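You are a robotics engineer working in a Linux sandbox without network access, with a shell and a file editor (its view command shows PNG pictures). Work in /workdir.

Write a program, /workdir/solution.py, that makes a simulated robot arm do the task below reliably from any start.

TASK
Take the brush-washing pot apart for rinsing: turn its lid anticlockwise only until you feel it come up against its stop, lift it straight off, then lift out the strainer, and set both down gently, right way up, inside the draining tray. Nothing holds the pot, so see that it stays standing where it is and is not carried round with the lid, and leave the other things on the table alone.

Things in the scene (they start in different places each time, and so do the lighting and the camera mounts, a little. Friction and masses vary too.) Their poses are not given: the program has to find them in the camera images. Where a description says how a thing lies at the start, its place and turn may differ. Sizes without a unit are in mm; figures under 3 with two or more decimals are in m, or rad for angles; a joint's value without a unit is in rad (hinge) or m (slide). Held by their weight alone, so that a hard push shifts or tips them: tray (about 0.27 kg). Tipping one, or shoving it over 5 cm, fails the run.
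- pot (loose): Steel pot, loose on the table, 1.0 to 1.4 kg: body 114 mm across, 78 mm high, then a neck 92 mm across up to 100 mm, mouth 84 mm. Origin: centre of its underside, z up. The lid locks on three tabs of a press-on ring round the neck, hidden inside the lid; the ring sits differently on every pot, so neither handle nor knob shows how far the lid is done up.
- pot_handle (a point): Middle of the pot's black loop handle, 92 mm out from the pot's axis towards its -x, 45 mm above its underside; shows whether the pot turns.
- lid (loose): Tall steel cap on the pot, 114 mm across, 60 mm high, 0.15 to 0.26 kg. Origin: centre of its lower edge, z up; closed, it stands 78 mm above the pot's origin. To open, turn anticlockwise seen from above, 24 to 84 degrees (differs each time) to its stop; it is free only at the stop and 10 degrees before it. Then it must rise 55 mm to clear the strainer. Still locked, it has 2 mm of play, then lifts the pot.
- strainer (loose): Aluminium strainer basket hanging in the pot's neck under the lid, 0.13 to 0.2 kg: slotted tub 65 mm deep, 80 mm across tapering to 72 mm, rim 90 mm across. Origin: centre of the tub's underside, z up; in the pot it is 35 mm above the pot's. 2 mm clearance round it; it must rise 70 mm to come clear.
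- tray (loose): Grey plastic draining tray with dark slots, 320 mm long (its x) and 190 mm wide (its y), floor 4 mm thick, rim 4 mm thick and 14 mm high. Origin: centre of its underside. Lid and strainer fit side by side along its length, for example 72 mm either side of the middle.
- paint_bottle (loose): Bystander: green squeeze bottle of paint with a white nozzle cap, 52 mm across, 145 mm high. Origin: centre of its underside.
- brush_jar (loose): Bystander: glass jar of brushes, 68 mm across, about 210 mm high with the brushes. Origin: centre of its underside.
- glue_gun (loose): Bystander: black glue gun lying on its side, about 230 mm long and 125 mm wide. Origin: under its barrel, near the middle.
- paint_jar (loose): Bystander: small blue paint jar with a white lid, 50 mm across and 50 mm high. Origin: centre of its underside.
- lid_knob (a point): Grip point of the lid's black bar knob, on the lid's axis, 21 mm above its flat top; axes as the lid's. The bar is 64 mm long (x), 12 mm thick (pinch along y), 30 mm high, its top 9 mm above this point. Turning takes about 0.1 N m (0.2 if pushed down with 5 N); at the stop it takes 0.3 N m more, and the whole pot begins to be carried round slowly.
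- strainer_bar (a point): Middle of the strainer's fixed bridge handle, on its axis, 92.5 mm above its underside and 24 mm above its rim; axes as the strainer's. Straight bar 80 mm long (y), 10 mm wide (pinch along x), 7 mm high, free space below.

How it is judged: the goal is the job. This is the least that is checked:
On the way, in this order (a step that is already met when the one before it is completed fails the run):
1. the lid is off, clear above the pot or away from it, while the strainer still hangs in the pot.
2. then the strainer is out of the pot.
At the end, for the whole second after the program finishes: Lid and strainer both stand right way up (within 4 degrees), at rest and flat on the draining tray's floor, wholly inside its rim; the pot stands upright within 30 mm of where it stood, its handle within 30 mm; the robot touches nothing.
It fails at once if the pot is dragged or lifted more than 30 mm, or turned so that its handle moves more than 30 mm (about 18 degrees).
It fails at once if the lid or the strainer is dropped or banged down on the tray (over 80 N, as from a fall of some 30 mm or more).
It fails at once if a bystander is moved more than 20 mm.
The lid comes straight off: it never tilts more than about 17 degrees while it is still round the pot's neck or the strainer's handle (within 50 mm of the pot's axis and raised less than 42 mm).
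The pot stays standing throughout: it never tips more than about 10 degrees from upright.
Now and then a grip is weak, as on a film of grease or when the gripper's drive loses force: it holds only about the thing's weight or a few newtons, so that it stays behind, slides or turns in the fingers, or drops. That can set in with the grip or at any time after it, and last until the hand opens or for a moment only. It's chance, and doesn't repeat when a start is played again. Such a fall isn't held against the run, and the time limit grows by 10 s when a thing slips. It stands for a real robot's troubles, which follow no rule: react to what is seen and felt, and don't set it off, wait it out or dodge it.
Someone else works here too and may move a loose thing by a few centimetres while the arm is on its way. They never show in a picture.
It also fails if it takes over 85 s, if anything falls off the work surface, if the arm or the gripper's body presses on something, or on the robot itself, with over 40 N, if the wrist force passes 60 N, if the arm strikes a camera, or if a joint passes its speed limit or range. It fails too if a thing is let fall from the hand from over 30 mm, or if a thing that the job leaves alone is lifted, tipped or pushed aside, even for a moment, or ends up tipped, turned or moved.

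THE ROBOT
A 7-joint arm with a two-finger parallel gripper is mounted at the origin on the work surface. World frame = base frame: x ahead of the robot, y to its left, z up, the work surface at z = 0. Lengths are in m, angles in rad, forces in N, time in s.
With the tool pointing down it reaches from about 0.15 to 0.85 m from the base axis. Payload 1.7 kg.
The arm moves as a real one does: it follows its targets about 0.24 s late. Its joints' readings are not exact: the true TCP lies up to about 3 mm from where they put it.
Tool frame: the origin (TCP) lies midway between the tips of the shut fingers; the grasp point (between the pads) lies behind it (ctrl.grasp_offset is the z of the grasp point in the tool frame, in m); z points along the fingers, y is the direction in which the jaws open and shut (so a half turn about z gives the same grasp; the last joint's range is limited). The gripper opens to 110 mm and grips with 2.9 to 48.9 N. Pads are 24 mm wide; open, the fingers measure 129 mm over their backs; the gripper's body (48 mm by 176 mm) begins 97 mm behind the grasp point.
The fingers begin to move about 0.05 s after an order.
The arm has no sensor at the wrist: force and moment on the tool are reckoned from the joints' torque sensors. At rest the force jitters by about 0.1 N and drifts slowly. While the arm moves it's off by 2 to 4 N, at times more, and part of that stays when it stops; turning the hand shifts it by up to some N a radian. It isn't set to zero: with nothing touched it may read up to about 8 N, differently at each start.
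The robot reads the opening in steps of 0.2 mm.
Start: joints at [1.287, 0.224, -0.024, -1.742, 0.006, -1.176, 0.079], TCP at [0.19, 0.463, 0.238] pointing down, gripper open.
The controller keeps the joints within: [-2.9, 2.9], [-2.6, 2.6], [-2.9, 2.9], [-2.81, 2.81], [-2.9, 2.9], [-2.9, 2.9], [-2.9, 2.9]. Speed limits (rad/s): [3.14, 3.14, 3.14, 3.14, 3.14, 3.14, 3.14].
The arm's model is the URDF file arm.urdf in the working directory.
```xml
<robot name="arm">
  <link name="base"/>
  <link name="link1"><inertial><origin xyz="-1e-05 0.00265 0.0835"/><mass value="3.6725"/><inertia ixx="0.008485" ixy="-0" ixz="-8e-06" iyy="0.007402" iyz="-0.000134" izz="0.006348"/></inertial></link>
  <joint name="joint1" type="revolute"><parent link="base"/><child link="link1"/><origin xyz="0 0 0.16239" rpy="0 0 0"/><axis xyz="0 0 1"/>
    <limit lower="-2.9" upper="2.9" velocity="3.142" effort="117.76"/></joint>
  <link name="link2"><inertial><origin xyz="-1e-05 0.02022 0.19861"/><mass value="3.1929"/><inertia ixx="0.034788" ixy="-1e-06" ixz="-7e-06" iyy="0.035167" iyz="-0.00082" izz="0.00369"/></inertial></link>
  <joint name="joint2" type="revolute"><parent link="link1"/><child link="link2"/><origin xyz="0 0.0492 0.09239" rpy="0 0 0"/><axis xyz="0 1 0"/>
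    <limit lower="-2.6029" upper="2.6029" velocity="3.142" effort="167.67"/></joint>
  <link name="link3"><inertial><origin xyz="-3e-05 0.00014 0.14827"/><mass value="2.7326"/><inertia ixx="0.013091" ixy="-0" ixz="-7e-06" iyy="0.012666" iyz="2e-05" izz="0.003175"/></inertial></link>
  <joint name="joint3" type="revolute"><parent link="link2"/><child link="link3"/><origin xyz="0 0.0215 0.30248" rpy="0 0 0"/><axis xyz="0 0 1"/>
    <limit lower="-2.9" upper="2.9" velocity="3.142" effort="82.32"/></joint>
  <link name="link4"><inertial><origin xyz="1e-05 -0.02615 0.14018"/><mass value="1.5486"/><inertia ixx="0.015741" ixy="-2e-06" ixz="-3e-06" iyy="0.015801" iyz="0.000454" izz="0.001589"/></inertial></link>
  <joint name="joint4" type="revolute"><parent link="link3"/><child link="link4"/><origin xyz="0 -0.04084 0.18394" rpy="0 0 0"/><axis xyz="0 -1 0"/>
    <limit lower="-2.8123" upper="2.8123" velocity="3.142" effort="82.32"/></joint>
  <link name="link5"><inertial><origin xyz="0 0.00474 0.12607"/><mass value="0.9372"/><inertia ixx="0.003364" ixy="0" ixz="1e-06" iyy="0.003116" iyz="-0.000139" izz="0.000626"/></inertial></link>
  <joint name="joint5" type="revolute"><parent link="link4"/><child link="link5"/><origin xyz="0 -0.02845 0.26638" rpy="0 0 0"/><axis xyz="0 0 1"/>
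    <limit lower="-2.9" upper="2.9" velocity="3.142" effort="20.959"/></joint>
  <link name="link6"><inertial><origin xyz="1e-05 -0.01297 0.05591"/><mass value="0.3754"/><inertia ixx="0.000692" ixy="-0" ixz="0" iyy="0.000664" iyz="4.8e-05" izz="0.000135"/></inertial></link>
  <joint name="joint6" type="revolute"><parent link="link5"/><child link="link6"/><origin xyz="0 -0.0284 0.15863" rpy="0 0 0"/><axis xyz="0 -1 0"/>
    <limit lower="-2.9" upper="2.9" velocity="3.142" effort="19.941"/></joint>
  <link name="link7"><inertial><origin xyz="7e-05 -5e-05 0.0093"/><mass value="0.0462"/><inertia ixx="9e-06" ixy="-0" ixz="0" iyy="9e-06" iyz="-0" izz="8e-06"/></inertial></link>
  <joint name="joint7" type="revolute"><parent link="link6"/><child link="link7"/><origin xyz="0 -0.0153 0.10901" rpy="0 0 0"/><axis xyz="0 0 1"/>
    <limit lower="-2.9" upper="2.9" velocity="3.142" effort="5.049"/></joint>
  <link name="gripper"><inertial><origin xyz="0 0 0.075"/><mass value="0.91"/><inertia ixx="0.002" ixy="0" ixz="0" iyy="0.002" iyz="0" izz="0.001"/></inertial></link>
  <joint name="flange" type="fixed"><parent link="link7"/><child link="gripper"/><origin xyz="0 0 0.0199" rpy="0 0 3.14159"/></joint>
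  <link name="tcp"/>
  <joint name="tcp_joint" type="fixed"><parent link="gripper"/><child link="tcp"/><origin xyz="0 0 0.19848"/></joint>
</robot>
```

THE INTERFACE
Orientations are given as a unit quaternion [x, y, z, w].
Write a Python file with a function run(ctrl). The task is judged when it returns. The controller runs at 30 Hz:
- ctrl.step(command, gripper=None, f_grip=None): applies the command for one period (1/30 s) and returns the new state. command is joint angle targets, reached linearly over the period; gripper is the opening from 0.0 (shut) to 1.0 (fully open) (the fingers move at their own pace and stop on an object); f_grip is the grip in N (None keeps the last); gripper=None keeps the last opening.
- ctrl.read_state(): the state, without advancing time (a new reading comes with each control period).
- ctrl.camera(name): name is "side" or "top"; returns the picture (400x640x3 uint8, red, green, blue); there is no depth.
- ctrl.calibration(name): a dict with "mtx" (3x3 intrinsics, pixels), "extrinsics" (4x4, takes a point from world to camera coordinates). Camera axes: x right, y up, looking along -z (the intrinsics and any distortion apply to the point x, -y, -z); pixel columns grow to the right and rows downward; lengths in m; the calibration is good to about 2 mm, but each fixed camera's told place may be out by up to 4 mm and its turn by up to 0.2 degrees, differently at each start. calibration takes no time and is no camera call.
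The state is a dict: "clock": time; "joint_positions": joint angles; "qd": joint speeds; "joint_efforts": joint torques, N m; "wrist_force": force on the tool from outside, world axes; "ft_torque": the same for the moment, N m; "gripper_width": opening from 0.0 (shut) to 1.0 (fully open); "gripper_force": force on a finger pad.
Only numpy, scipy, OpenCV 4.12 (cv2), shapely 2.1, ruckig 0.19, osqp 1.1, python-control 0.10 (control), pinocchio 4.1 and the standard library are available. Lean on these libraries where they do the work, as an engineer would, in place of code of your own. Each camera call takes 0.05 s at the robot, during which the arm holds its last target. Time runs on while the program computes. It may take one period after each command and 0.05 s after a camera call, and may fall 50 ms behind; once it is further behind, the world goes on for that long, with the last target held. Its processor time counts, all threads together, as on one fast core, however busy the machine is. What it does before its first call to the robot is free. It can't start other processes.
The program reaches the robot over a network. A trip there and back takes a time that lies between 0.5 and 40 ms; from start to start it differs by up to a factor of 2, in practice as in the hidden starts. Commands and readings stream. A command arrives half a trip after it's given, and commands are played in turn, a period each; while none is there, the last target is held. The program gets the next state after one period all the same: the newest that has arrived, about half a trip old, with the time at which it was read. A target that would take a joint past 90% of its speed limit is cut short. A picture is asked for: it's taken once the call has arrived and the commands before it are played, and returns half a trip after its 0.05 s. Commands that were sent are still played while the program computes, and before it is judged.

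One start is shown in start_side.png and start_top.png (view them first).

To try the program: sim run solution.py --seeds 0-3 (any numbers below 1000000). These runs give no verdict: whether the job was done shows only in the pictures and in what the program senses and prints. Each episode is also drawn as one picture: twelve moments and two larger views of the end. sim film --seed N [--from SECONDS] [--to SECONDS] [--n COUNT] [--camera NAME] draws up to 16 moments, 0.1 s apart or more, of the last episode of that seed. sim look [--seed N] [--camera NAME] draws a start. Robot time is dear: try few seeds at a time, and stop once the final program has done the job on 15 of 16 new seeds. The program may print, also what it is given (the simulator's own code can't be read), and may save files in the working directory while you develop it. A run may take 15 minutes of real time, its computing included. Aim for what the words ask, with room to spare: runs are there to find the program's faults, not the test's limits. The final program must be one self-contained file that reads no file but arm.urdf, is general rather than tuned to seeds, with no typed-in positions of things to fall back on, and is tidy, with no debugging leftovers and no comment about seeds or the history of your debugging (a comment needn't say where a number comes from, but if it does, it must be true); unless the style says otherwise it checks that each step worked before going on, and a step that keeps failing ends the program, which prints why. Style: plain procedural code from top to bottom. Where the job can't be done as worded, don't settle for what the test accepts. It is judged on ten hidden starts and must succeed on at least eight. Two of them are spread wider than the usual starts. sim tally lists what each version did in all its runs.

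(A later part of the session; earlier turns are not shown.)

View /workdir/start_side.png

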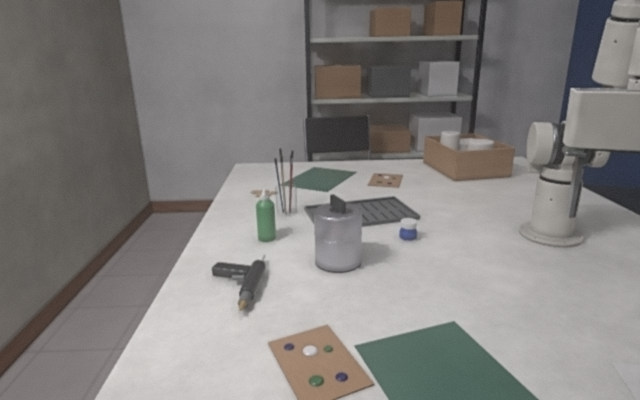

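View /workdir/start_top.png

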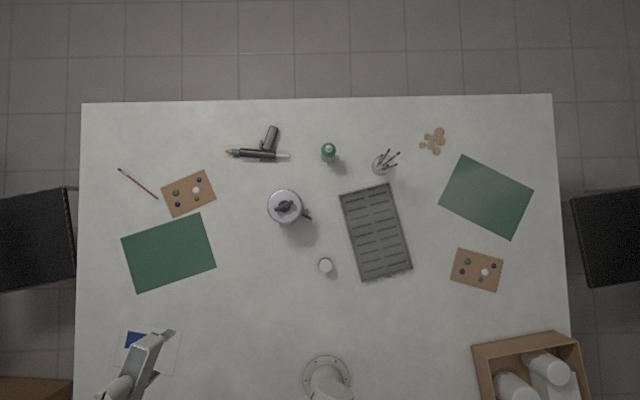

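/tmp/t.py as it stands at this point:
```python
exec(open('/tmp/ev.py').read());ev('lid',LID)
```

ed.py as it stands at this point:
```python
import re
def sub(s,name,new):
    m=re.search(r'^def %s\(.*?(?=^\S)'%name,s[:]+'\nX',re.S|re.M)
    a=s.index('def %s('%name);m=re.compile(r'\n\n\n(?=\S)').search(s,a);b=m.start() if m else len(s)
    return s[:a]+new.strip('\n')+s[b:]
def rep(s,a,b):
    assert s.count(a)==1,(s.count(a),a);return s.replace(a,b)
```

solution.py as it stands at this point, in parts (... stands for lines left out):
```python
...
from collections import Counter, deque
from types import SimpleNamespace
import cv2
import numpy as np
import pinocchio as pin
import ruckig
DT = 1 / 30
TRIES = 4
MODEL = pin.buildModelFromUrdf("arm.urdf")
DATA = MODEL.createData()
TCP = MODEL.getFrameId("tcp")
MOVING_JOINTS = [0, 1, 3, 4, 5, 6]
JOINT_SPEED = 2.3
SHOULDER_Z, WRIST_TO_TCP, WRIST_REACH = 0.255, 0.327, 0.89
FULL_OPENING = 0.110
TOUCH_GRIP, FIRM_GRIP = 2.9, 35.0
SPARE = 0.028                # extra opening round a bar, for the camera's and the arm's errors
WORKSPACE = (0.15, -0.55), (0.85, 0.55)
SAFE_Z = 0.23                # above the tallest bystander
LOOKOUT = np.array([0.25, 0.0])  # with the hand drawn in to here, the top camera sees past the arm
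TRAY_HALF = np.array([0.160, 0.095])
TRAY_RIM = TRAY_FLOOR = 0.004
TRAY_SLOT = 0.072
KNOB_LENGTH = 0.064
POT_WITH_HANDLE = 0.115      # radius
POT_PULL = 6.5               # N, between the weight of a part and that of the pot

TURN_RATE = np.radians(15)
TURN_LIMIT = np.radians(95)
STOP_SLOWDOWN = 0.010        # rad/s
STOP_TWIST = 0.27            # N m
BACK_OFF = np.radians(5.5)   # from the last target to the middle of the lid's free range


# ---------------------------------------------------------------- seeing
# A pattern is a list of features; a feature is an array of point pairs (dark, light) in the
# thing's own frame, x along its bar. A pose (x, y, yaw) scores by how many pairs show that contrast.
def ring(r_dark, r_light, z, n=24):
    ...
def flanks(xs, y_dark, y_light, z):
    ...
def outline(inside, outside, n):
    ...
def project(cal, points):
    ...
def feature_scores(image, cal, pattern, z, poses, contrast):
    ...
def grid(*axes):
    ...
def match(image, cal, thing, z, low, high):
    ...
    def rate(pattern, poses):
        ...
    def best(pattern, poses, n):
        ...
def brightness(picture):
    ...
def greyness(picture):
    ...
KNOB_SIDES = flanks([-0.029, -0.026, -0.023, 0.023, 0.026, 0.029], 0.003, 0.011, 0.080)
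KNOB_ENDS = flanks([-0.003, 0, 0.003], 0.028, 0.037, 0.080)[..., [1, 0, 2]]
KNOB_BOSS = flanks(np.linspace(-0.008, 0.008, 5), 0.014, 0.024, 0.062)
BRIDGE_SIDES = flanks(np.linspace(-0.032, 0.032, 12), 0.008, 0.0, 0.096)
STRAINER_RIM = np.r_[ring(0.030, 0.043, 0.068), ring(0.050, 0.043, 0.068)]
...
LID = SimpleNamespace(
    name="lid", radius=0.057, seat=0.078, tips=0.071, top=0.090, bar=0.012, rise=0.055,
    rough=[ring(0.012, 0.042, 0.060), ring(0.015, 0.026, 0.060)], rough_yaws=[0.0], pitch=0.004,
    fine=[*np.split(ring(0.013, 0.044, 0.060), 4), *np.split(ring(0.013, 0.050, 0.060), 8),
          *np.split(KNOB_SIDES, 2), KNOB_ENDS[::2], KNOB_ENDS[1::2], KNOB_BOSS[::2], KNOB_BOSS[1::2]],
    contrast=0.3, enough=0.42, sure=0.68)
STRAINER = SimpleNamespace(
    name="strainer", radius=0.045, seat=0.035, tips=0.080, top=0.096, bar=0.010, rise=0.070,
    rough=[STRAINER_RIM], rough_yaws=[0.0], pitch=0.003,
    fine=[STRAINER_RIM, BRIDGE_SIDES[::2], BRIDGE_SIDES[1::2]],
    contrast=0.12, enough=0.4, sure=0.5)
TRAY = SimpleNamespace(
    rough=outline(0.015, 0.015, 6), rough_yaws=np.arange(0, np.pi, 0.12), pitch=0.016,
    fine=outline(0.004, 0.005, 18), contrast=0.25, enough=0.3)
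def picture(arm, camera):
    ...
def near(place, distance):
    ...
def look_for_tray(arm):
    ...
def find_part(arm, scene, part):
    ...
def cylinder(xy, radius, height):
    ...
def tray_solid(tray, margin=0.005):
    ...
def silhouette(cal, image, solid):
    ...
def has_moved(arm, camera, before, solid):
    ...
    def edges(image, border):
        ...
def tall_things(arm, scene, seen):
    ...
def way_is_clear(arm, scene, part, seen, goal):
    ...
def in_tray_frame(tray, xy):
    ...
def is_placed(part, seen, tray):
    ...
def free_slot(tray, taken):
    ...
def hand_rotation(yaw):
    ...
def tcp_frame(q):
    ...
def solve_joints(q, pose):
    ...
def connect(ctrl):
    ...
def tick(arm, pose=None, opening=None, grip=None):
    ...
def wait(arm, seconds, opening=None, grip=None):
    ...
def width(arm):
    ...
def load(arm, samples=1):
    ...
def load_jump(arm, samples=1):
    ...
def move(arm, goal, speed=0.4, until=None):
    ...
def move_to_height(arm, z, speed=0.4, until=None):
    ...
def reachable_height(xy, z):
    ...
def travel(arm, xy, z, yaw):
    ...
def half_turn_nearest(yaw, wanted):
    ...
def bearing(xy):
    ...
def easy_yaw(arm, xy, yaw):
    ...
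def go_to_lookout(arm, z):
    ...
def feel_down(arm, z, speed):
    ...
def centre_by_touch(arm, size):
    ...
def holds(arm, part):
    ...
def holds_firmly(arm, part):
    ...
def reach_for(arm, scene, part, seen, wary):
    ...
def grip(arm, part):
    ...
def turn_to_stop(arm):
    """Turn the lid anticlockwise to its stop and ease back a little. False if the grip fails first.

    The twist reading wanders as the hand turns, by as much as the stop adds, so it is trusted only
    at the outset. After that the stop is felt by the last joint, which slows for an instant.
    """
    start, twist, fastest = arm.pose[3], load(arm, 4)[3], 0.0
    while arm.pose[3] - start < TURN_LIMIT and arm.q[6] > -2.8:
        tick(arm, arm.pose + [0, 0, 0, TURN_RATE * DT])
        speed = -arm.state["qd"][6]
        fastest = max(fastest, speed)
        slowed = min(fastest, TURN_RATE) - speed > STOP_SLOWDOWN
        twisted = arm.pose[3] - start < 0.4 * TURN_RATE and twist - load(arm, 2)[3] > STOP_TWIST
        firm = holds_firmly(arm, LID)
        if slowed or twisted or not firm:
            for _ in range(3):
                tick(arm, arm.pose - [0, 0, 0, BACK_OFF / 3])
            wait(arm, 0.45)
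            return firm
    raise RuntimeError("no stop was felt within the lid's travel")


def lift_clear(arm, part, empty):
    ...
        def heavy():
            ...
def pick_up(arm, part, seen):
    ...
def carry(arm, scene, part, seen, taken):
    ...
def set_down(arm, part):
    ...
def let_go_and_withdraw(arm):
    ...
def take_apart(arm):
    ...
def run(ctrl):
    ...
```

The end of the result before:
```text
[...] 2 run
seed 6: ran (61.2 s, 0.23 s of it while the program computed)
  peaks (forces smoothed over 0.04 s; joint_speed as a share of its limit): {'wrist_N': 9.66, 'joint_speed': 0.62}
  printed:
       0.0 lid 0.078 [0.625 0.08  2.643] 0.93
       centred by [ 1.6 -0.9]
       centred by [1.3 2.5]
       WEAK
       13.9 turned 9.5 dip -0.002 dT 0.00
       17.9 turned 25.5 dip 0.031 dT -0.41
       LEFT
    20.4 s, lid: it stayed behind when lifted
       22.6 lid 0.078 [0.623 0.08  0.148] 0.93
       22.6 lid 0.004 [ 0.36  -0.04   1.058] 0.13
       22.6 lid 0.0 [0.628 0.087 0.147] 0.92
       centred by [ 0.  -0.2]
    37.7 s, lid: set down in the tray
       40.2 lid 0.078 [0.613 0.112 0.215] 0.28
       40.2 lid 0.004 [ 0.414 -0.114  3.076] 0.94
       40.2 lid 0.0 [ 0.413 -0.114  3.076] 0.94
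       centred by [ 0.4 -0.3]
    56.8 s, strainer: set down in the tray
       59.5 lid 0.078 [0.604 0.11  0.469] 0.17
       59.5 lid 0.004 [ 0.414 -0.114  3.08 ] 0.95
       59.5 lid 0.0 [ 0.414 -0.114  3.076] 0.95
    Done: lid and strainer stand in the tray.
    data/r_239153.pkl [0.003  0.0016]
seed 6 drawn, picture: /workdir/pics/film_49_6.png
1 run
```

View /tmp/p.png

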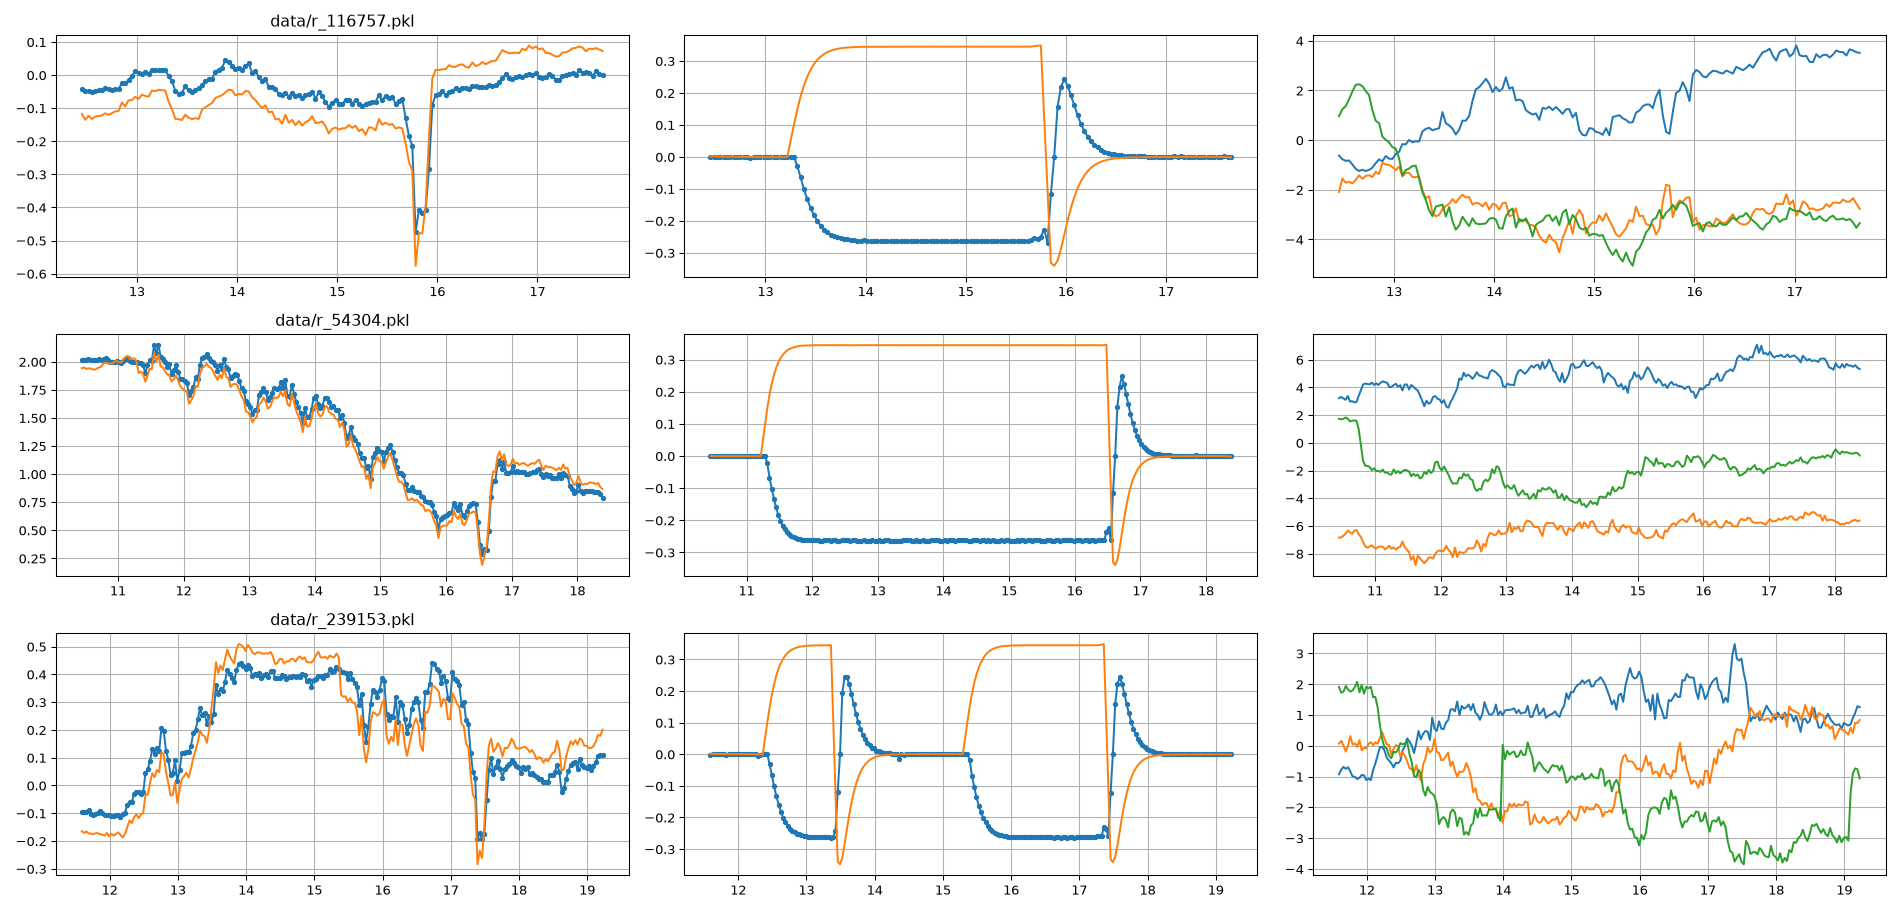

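```bash
cd /workdir; cat > /tmp/t.py <<'E'
import pickle,glob,numpy as np
V=np.radians(15)
for n in sorted(glob.glob('data/[re][_12]*.pkl')):
    L,I=pickle.load(open(n,'rb'));A=lambda k:np.array([l[k] for l in L],float)
    dy=np.r_[0,np.diff(A('yaw'))];i=np.where((abs(dy-V/30)<1e-7)&(A('gripper_force')>2))[0];qd=-A('qd')[:,6]
    for seg in np.split(i,np.where(np.diff(i)>1)[0]+1):
        f=d=0;D=[]
        for k in range(seg[0],seg[-1]+2):
            f=max(f,qd[k]);d=max(0,d+(min(f,V)-qd[k]-.001)/30);D.append(d*1e3)
        print(n,len(seg),'before %.2f'%max(D[:-6]),np.round(D[-6:],2),'dt',np.ptp(np.diff(A('clock')[seg])).round(4))
E
python /tmp/t.py
```

```text
data/e1_525.pkl 63 before 0.02 [0.   0.   0.   0.19 0.65 0.38] dt 0.0001
data/e2_497.pkl 108 before 0.00 [0.   0.   0.34 1.26 1.73 1.71] dt 0.0001
data/e2_545.pkl 91 before 0.00 [0.   0.   0.21 1.36 2.11 1.8 ] dt 0.0001
data/r_116757.pkl 76 before 0.00 [0.   0.02 0.22 0.3  0.66 1.77] dt 0.0001
data/r_139492.pkl 128 before 0.00 [0.   0.   0.   0.   0.51 1.73] dt 0.0001
data/r_197169.pkl 108 before 0.00 [0.   0.   0.26 0.27 1.23 2.38] dt 0.0001
data/r_19816.pkl 149 before 0.01 [0.   0.   0.   0.29 1.49 1.29] dt 0.0001
data/r_199642.pkl 149 before 0.00 [0.   0.   0.   0.15 0.57 1.64] dt 0.0001
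data/r_239153.pkl 30 before 0.00 [0. 0. 0. 0. 0. 0.] dt 0.0001
data/r_239153.pkl 62 before 0.00 [0.   0.09 0.13 0.15 1.16 2.01] dt 0.0001
data/r_248343.pkl 117 before 0.00 [0.   0.12 0.14 0.25 1.38 0.59] dt 0.0001
data/r_25352.pkl 107 before 0.00 [0.   0.   0.   0.   0.39 1.58] dt 0.0001
data/r_29613.pkl 161 before 0.00 [0.   0.   0.15 0.19 1.23 1.37] dt 0.0001
data/r_4551.pkl 74 before 0.01 [0.   0.   0.   0.21 1.69 1.04] dt 0.0001
data/r_54304.pkl 158 before 0.00 [0.   0.   0.   0.   0.8  2.06] dt 0.0001
data/r_71417.pkl 30 before 0.00 [0. 0. 0. 0. 0. 0.] dt 0.0001
data/r_71417.pkl 87 before 0.00 [0.   0.13 0.08 0.2  1.13 0.23] dt 0.0001
data/r_80016.pkl 82 before 0.00 [0.   0.   0.   0.21 1.37 1.03] dt 0.0001
data/r_87139.pkl 138 before 0.00 [0.   0.   0.   0.21 1.26 1.93] dt 0.0001
```

```bash
cd /workdir; python - <<'E'
from ed import *
s=open('solution.py').read()
s=rep(s,"STOP_SLOWDOWN = 0.010        # rad/s","STOP_LAG = 0.00035           # rad that the last joint falls behind when the lid meets its stop")
s=rep(s,"start, twist, fastest = arm.pose[3], load(arm, 4)[3], 0.0","start, twist = arm.pose[3], load(arm, 4)[3]\n    fastest = lag = 0.0")
s=rep(s,"        slowed = min(fastest, TURN_RATE) - speed > STOP_SLOWDOWN\n","        lag = max(0.0, lag + (min(fastest, TURN_RATE) - speed - SPEED_NOISE) * DT)\n")
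s=rep(s,"if slowed or","if lag > STOP_LAG or")
s=rep(s,"STOP_TWIST = ","SPEED_NOISE = 0.001          # rad/s\nSTOP_TWIST = ")
s=rep(s,"# rad that the last joint falls behind when the lid meets its stop","# rad; the last joint falls further behind than this at the stop")
open('solution.py','w').write(s)
E
sim run solution.py --seeds 200-207
```

```text
seed 200: ran (48.81 s, 0.17 s of it while the program computed)
  peaks (forces smoothed over 0.04 s; joint_speed as a share of its limit): {'wrist_N': 9.75, 'joint_speed': 0.62}
  printed:
    24.5 s, lid: set down in the tray
    44.4 s, strainer: set down in the tray
    Done: lid and strainer stand in the tray.
seed 201: ran (50.73 s, 0.18 s of it while the program computed)
  peaks (forces smoothed over 0.04 s; joint_speed as a share of its limit): {'wrist_N': 8.21, 'joint_speed': 0.71}
  printed:
    26.2 s, lid: set down in the tray
    46.1 s, strainer: set down in the tray
    Done: lid and strainer stand in the tray.
seed 202: ran (47.62 s, 0.17 s of it while the program computed)
  peaks (forces smoothed over 0.04 s; joint_speed as a share of its limit): {'wrist_N': 10.03, 'joint_speed': 0.71}
  printed:
    25.6 s, lid: set down in the tray
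    43.2 s, strainer: set down in the tray
    Done: lid and strainer stand in the tray.
seed 203: ran (57.53 s, 0.16 s of it while the program computed)
  peaks (forces smoothed over 0.04 s; joint_speed as a share of its limit): {'wrist_N': 10.96, 'joint_speed': 0.62}; upsets: ['tray was moved 23 mm at 24.7 s']
  printed:
    32.8 s, lid: set down in the tray
    53.1 s, strainer: set down in the tray
    Done: lid and strainer stand in the tray.
seed 204: ran (49.65 s, 0.17 s of it while the program computed)
  peaks (forces smoothed over 0.04 s; joint_speed as a share of its limit): {'wrist_N': 12.05, 'joint_speed': 0.62}
  printed:
    26.5 s, lid: set down in the tray
    45.4 s, strainer: set down in the tray
    Done: lid and strainer stand in the tray.
seed 205: ran (55.33 s, 0.17 s of it while the program computed)
  peaks (forces smoothed over 0.04 s; joint_speed as a share of its limit): {'wrist_N': 15.75, 'joint_speed': 0.62}; upsets: ['tray was moved 21 mm at 23.7 s']
  printed:
    31.8 s, lid: set down in the tray
    51.2 s, strainer: set down in the tray
    Done: lid and strainer stand in the tray.
seed 206: ran (54.83 s, 0.15 s of it while the program computed)
  peaks (forces smoothed over 0.04 s; joint_speed as a share of its limit): {'wrist_N': 9.9, 'joint_speed': 0.62}; upsets: ['tray was moved 22 mm at 21.6 s']
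  printed:
    30.3 s, lid: set down in the tray
    50.1 s, strainer: set down in the tray
    Done: lid and strainer stand in the tray.
seed 207: ran (53.98 s, 0.17 s of it while the program computed)
  peaks (forces smoothed over 0.04 s; joint_speed as a share of its limit): {'wrist_N': 9.18, 'joint_speed': 0.62}; upsets: ['tray was moved 16 mm at 22.4 s']
  printed:
    30.5 s, lid: set down in the tray
    49.5 s, strainer: set down in the tray
    Done: lid and strainer stand in the tray.
seed 200 drawn, picture: /workdir/pics/film_57_200.png
seed 201 drawn, picture: /workdir/pics/film_57_201.png
seed 202 drawn, picture: /workdir/pics/film_57_202.png
seed 203 drawn, picture: /workdir/pics/film_57_203.png
seed 204 drawn, picture: /workdir/pics/film_57_204.png
seed 205 drawn, picture: /workdir/pics/film_57_205.png
seed 206 drawn, picture: /workdir/pics/film_57_206.png
seed 207 drawn, picture: /workdir/pics/film_57_207.png
8 run
```

```bash
cd /workdir; sim run solution.py --seeds 208-215; sim tally solution.py; cat > /tmp/m.py <<'E'
import cv2,glob,numpy as np
fs=[sorted(glob.glob('pics/film_*_%d.png'%s))[-1] for s in range(200,216)]
for h in(0,1):
  ims=[]
  for s,f in list(enumerate(fs,200))[h*8:h*8+8]:
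    im=cv2.imread(f);first=cv2.resize(im[75:185,70:230],(320,220),interpolation=cv2.INTER_CUBIC)
    t=np.hstack([first,im[820:1040,140:460],im[850:1070,740:1060]]);ims.append(cv2.putText(t,str(s),(4,18),0,.6,(0,255,255),2))
  cv2.imwrite('/tmp/m%d.png'%h,np.vstack([np.hstack(ims[i:i+2]) for i in range(0,8,2)]))
E
python /tmp/m.py
```

View /tmp/m0.png

View /tmp/m1.png

```text
seed 208: ran (56.74 s, 0.17 s of it while the program computed)
  peaks (forces smoothed over 0.04 s; joint_speed as a share of its limit): {'wrist_N': 12.97, 'joint_speed': 0.73}
  printed:
    32.8 s, lid: set down in the tray
    52.4 s, strainer: set down in the tray
    Done: lid and strainer stand in the tray.
seed 209: ran (49.96 s, 0.17 s of it while the program computed)
  peaks (forces smoothed over 0.04 s; joint_speed as a share of its limit): {'wrist_N': 9.52, 'joint_speed': 0.62}
  printed:
    25.6 s, lid: set down in the tray
    45.3 s, strainer: set down in the tray
    Done: lid and strainer stand in the tray.
seed 210: ran (57.69 s, 0.16 s of it while the program computed)
  peaks (forces smoothed over 0.04 s; joint_speed as a share of its limit): {'wrist_N': 8.56, 'joint_speed': 0.62}; upsets: ['tray was moved 23 mm at 24.5 s']
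  printed:
    33.3 s, lid: set down in the tray
    53.0 s, strainer: set down in the tray
    Done: lid and strainer stand in the tray.
seed 211: ran (53.0 s, 0.17 s of it while the program computed)
  peaks (forces smoothed over 0.04 s; joint_speed as a share of its limit): {'wrist_N': 9.43, 'joint_speed': 0.72}; upsets: ['tray was moved 22 mm at 21.1 s']
  printed:
    29.9 s, lid: set down in the tray
    48.3 s, strainer: set down in the tray
    Done: lid and strainer stand in the tray.
seed 212: ran (48.98 s, 0.16 s of it while the program computed)
  peaks (forces smoothed over 0.04 s; joint_speed as a share of its limit): {'wrist_N': 9.33, 'joint_speed': 0.73}
  printed:
    25.5 s, lid: set down in the tray
    44.6 s, strainer: set down in the tray
    Done: lid and strainer stand in the tray.
seed 213: ran (46.14 s, 0.16 s of it while the program computed)
  peaks (forces smoothed over 0.04 s; joint_speed as a share of its limit): {'wrist_N': 10.44, 'joint_speed': 0.62}
  printed:
    24.1 s, lid: set down in the tray
    41.9 s, strainer: set down in the tray
    Done: lid and strainer stand in the tray.
seed 214: ran (53.62 s, 0.17 s of it while the program computed)
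  peaks (forces smoothed over 0.04 s; joint_speed as a share of its limit): {'wrist_N': 8.72, 'joint_speed': 0.62}; upsets: ['tray was moved 24 mm at 20.6 s']
  printed:
    28.6 s, lid: set down in the tray
    49.0 s, strainer: set down in the tray
    Done: lid and strainer stand in the tray.
seed 215: ran (55.16 s, 0.17 s of it while the program computed)
  peaks (forces smoothed over 0.04 s; joint_speed as a share of its limit): {'wrist_N': 7.96, 'joint_speed': 0.62}; upsets: ['tray was moved 25 mm at 22.0 s']
  printed:
    30.8 s, lid: set down in the tray
    50.5 s, strainer: set down in the tray
    Done: lid and strainer stand in the tray.
seed 208 drawn, picture: /workdir/pics/film_65_208.png
seed 209 drawn, picture: /workdir/pics/film_65_209.png
seed 210 drawn, picture: /workdir/pics/film_65_210.png
seed 211 drawn, picture: /workdir/pics/film_65_211.png
seed 212 drawn, picture: /workdir/pics/film_65_212.png
seed 213 drawn, picture: /workdir/pics/film_65_213.png
seed 214 drawn, picture: /workdir/pics/film_65_214.png
seed 215 drawn, picture: /workdir/pics/film_65_215.png
8 run
versions 1-2: 18 runs
version 3, exp1.py: 1 runs, on seeds 3; peak wrist force 8 N, highest fall 0 mm, largest shift of a thing to be left alone 0 mm
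version 4, exp2.py: 2 runs, on seeds 8-9; peak wrist force 46 N, highest fall 0 mm, largest shift of a thing to be left alone 1 mm
version 5, dev.py: 2 runs, on seeds 5-6; peak wrist force 15 N, highest fall 0 mm, largest shift of a thing to be left alone 0 mm
version 6, dev.py: 9 runs, on seeds 3-5,20-25; peak wrist force 14 N, highest fall 0 mm, largest shift of a thing to be left alone 0 mm
version 7, injA.py: 1 runs, on seeds 16; peak wrist force 61 N, highest fall 178 mm, largest shift of a thing to be left alone 0 mm
version 8, injB.py: 1 runs, on seeds 7; peak wrist force 12 N, highest fall 4 mm, largest shift of a thing to be left alone 0 mm
version 9, injA.py: 1 runs, on seeds 16; peak wrist force 10 N, highest fall 20 mm, largest shift of a thing to be left alone 0 mm
version 10, injB.py: 2 runs, on seeds 6-7; peak wrist force 16 N, highest fall 5 mm, largest shift of a thing to be left alone 2 mm
version 11, solution.py: 8 runs, on seeds 100-107; peak wrist force 17 N, highest fall 1 mm, largest shift of a thing to be left alone 29 mm
version 12, dev.py: 2 runs, on seeds 100-101; peak wrist force 17 N, highest fall 1 mm, largest shift of a thing to be left alone 29 mm
version 13, dev.py: 2 runs, on seeds 100-101; peak wrist force 10 N, highest fall 0 mm, largest shift of a thing to be left alone 0 mm
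version 14, solution.py as it stands: 16 runs, on seeds 200-215; peak wrist force 16 N, highest fall 0 mm, largest shift of a thing to be left alone 0 mm
```

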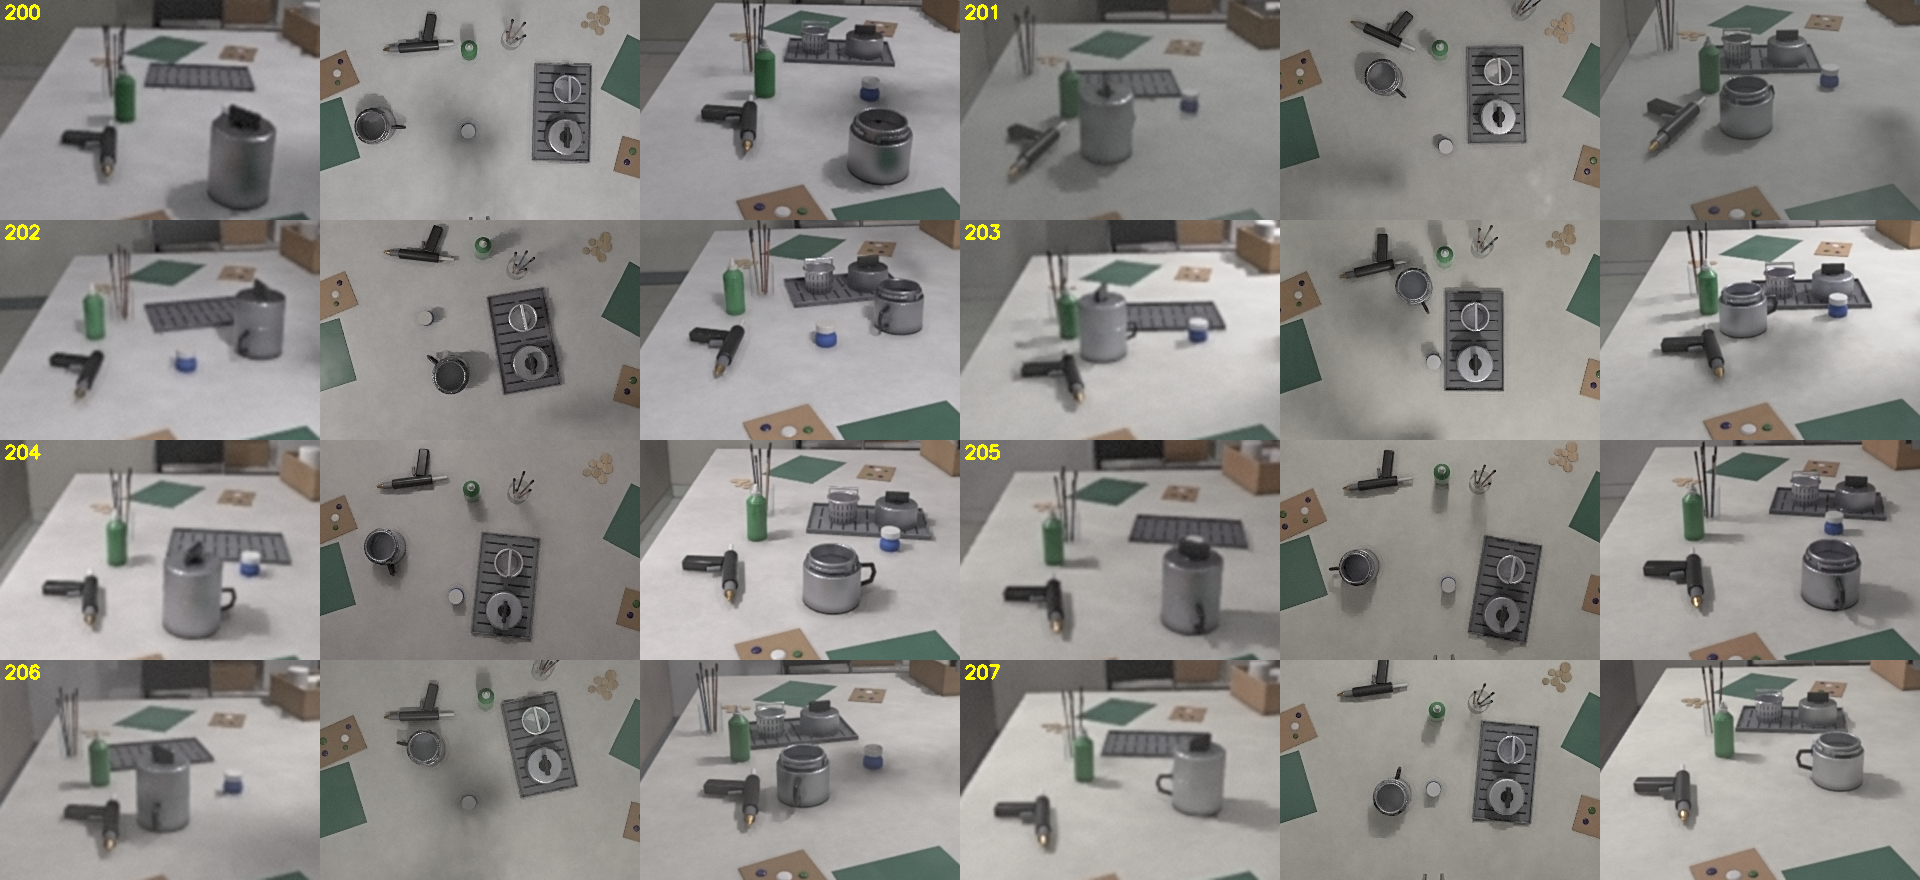

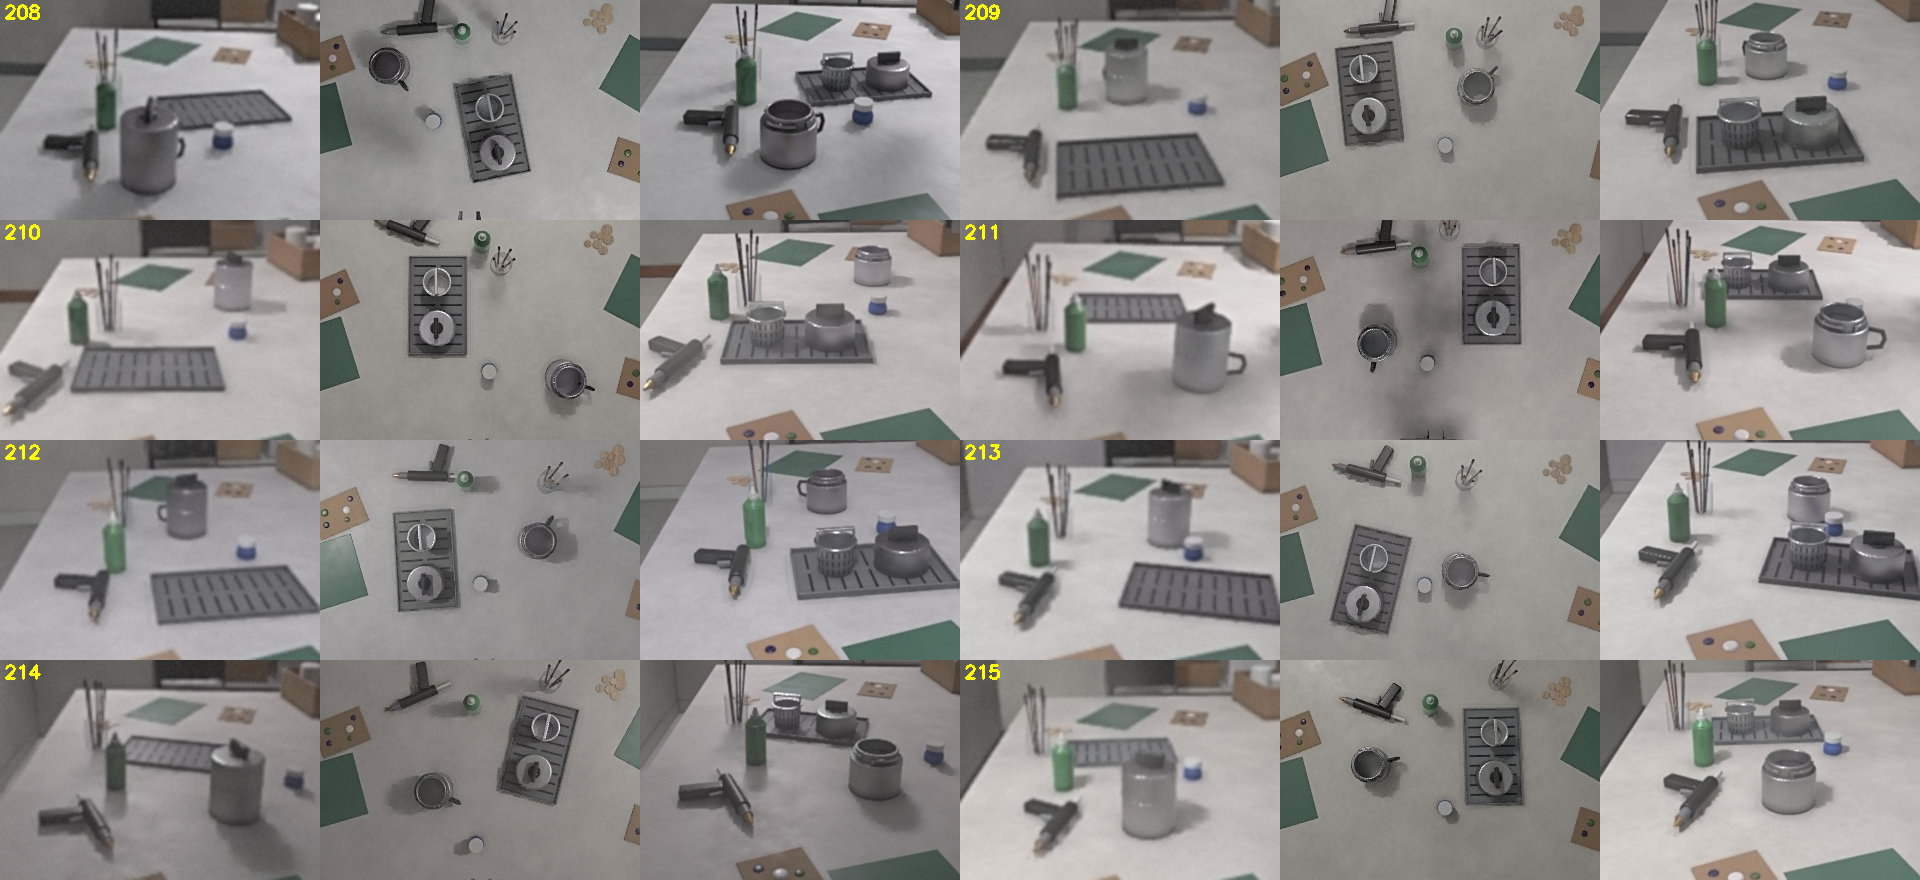

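```bash
cd /workdir; mkdir -p dev; mv base.py dev.py ed.py exp?.py grab.py inj?.py pics.py plot.py scan.py turn.py vis.py data dev/; rm -rf __pycache__; ls; grep -nEi "seed|debug|pickle|open\(" solution.py; sim tally solution.py | tail -1
```

```text
arm.urdf
dev
pics
solution.py
start_side.png
start_top.png
version 14, solution.py as it stands: 16 runs, on seeds 200-215; peak wrist force 16 N, highest fall 0 mm, largest shift of a thing to be left alone 0 mm
```

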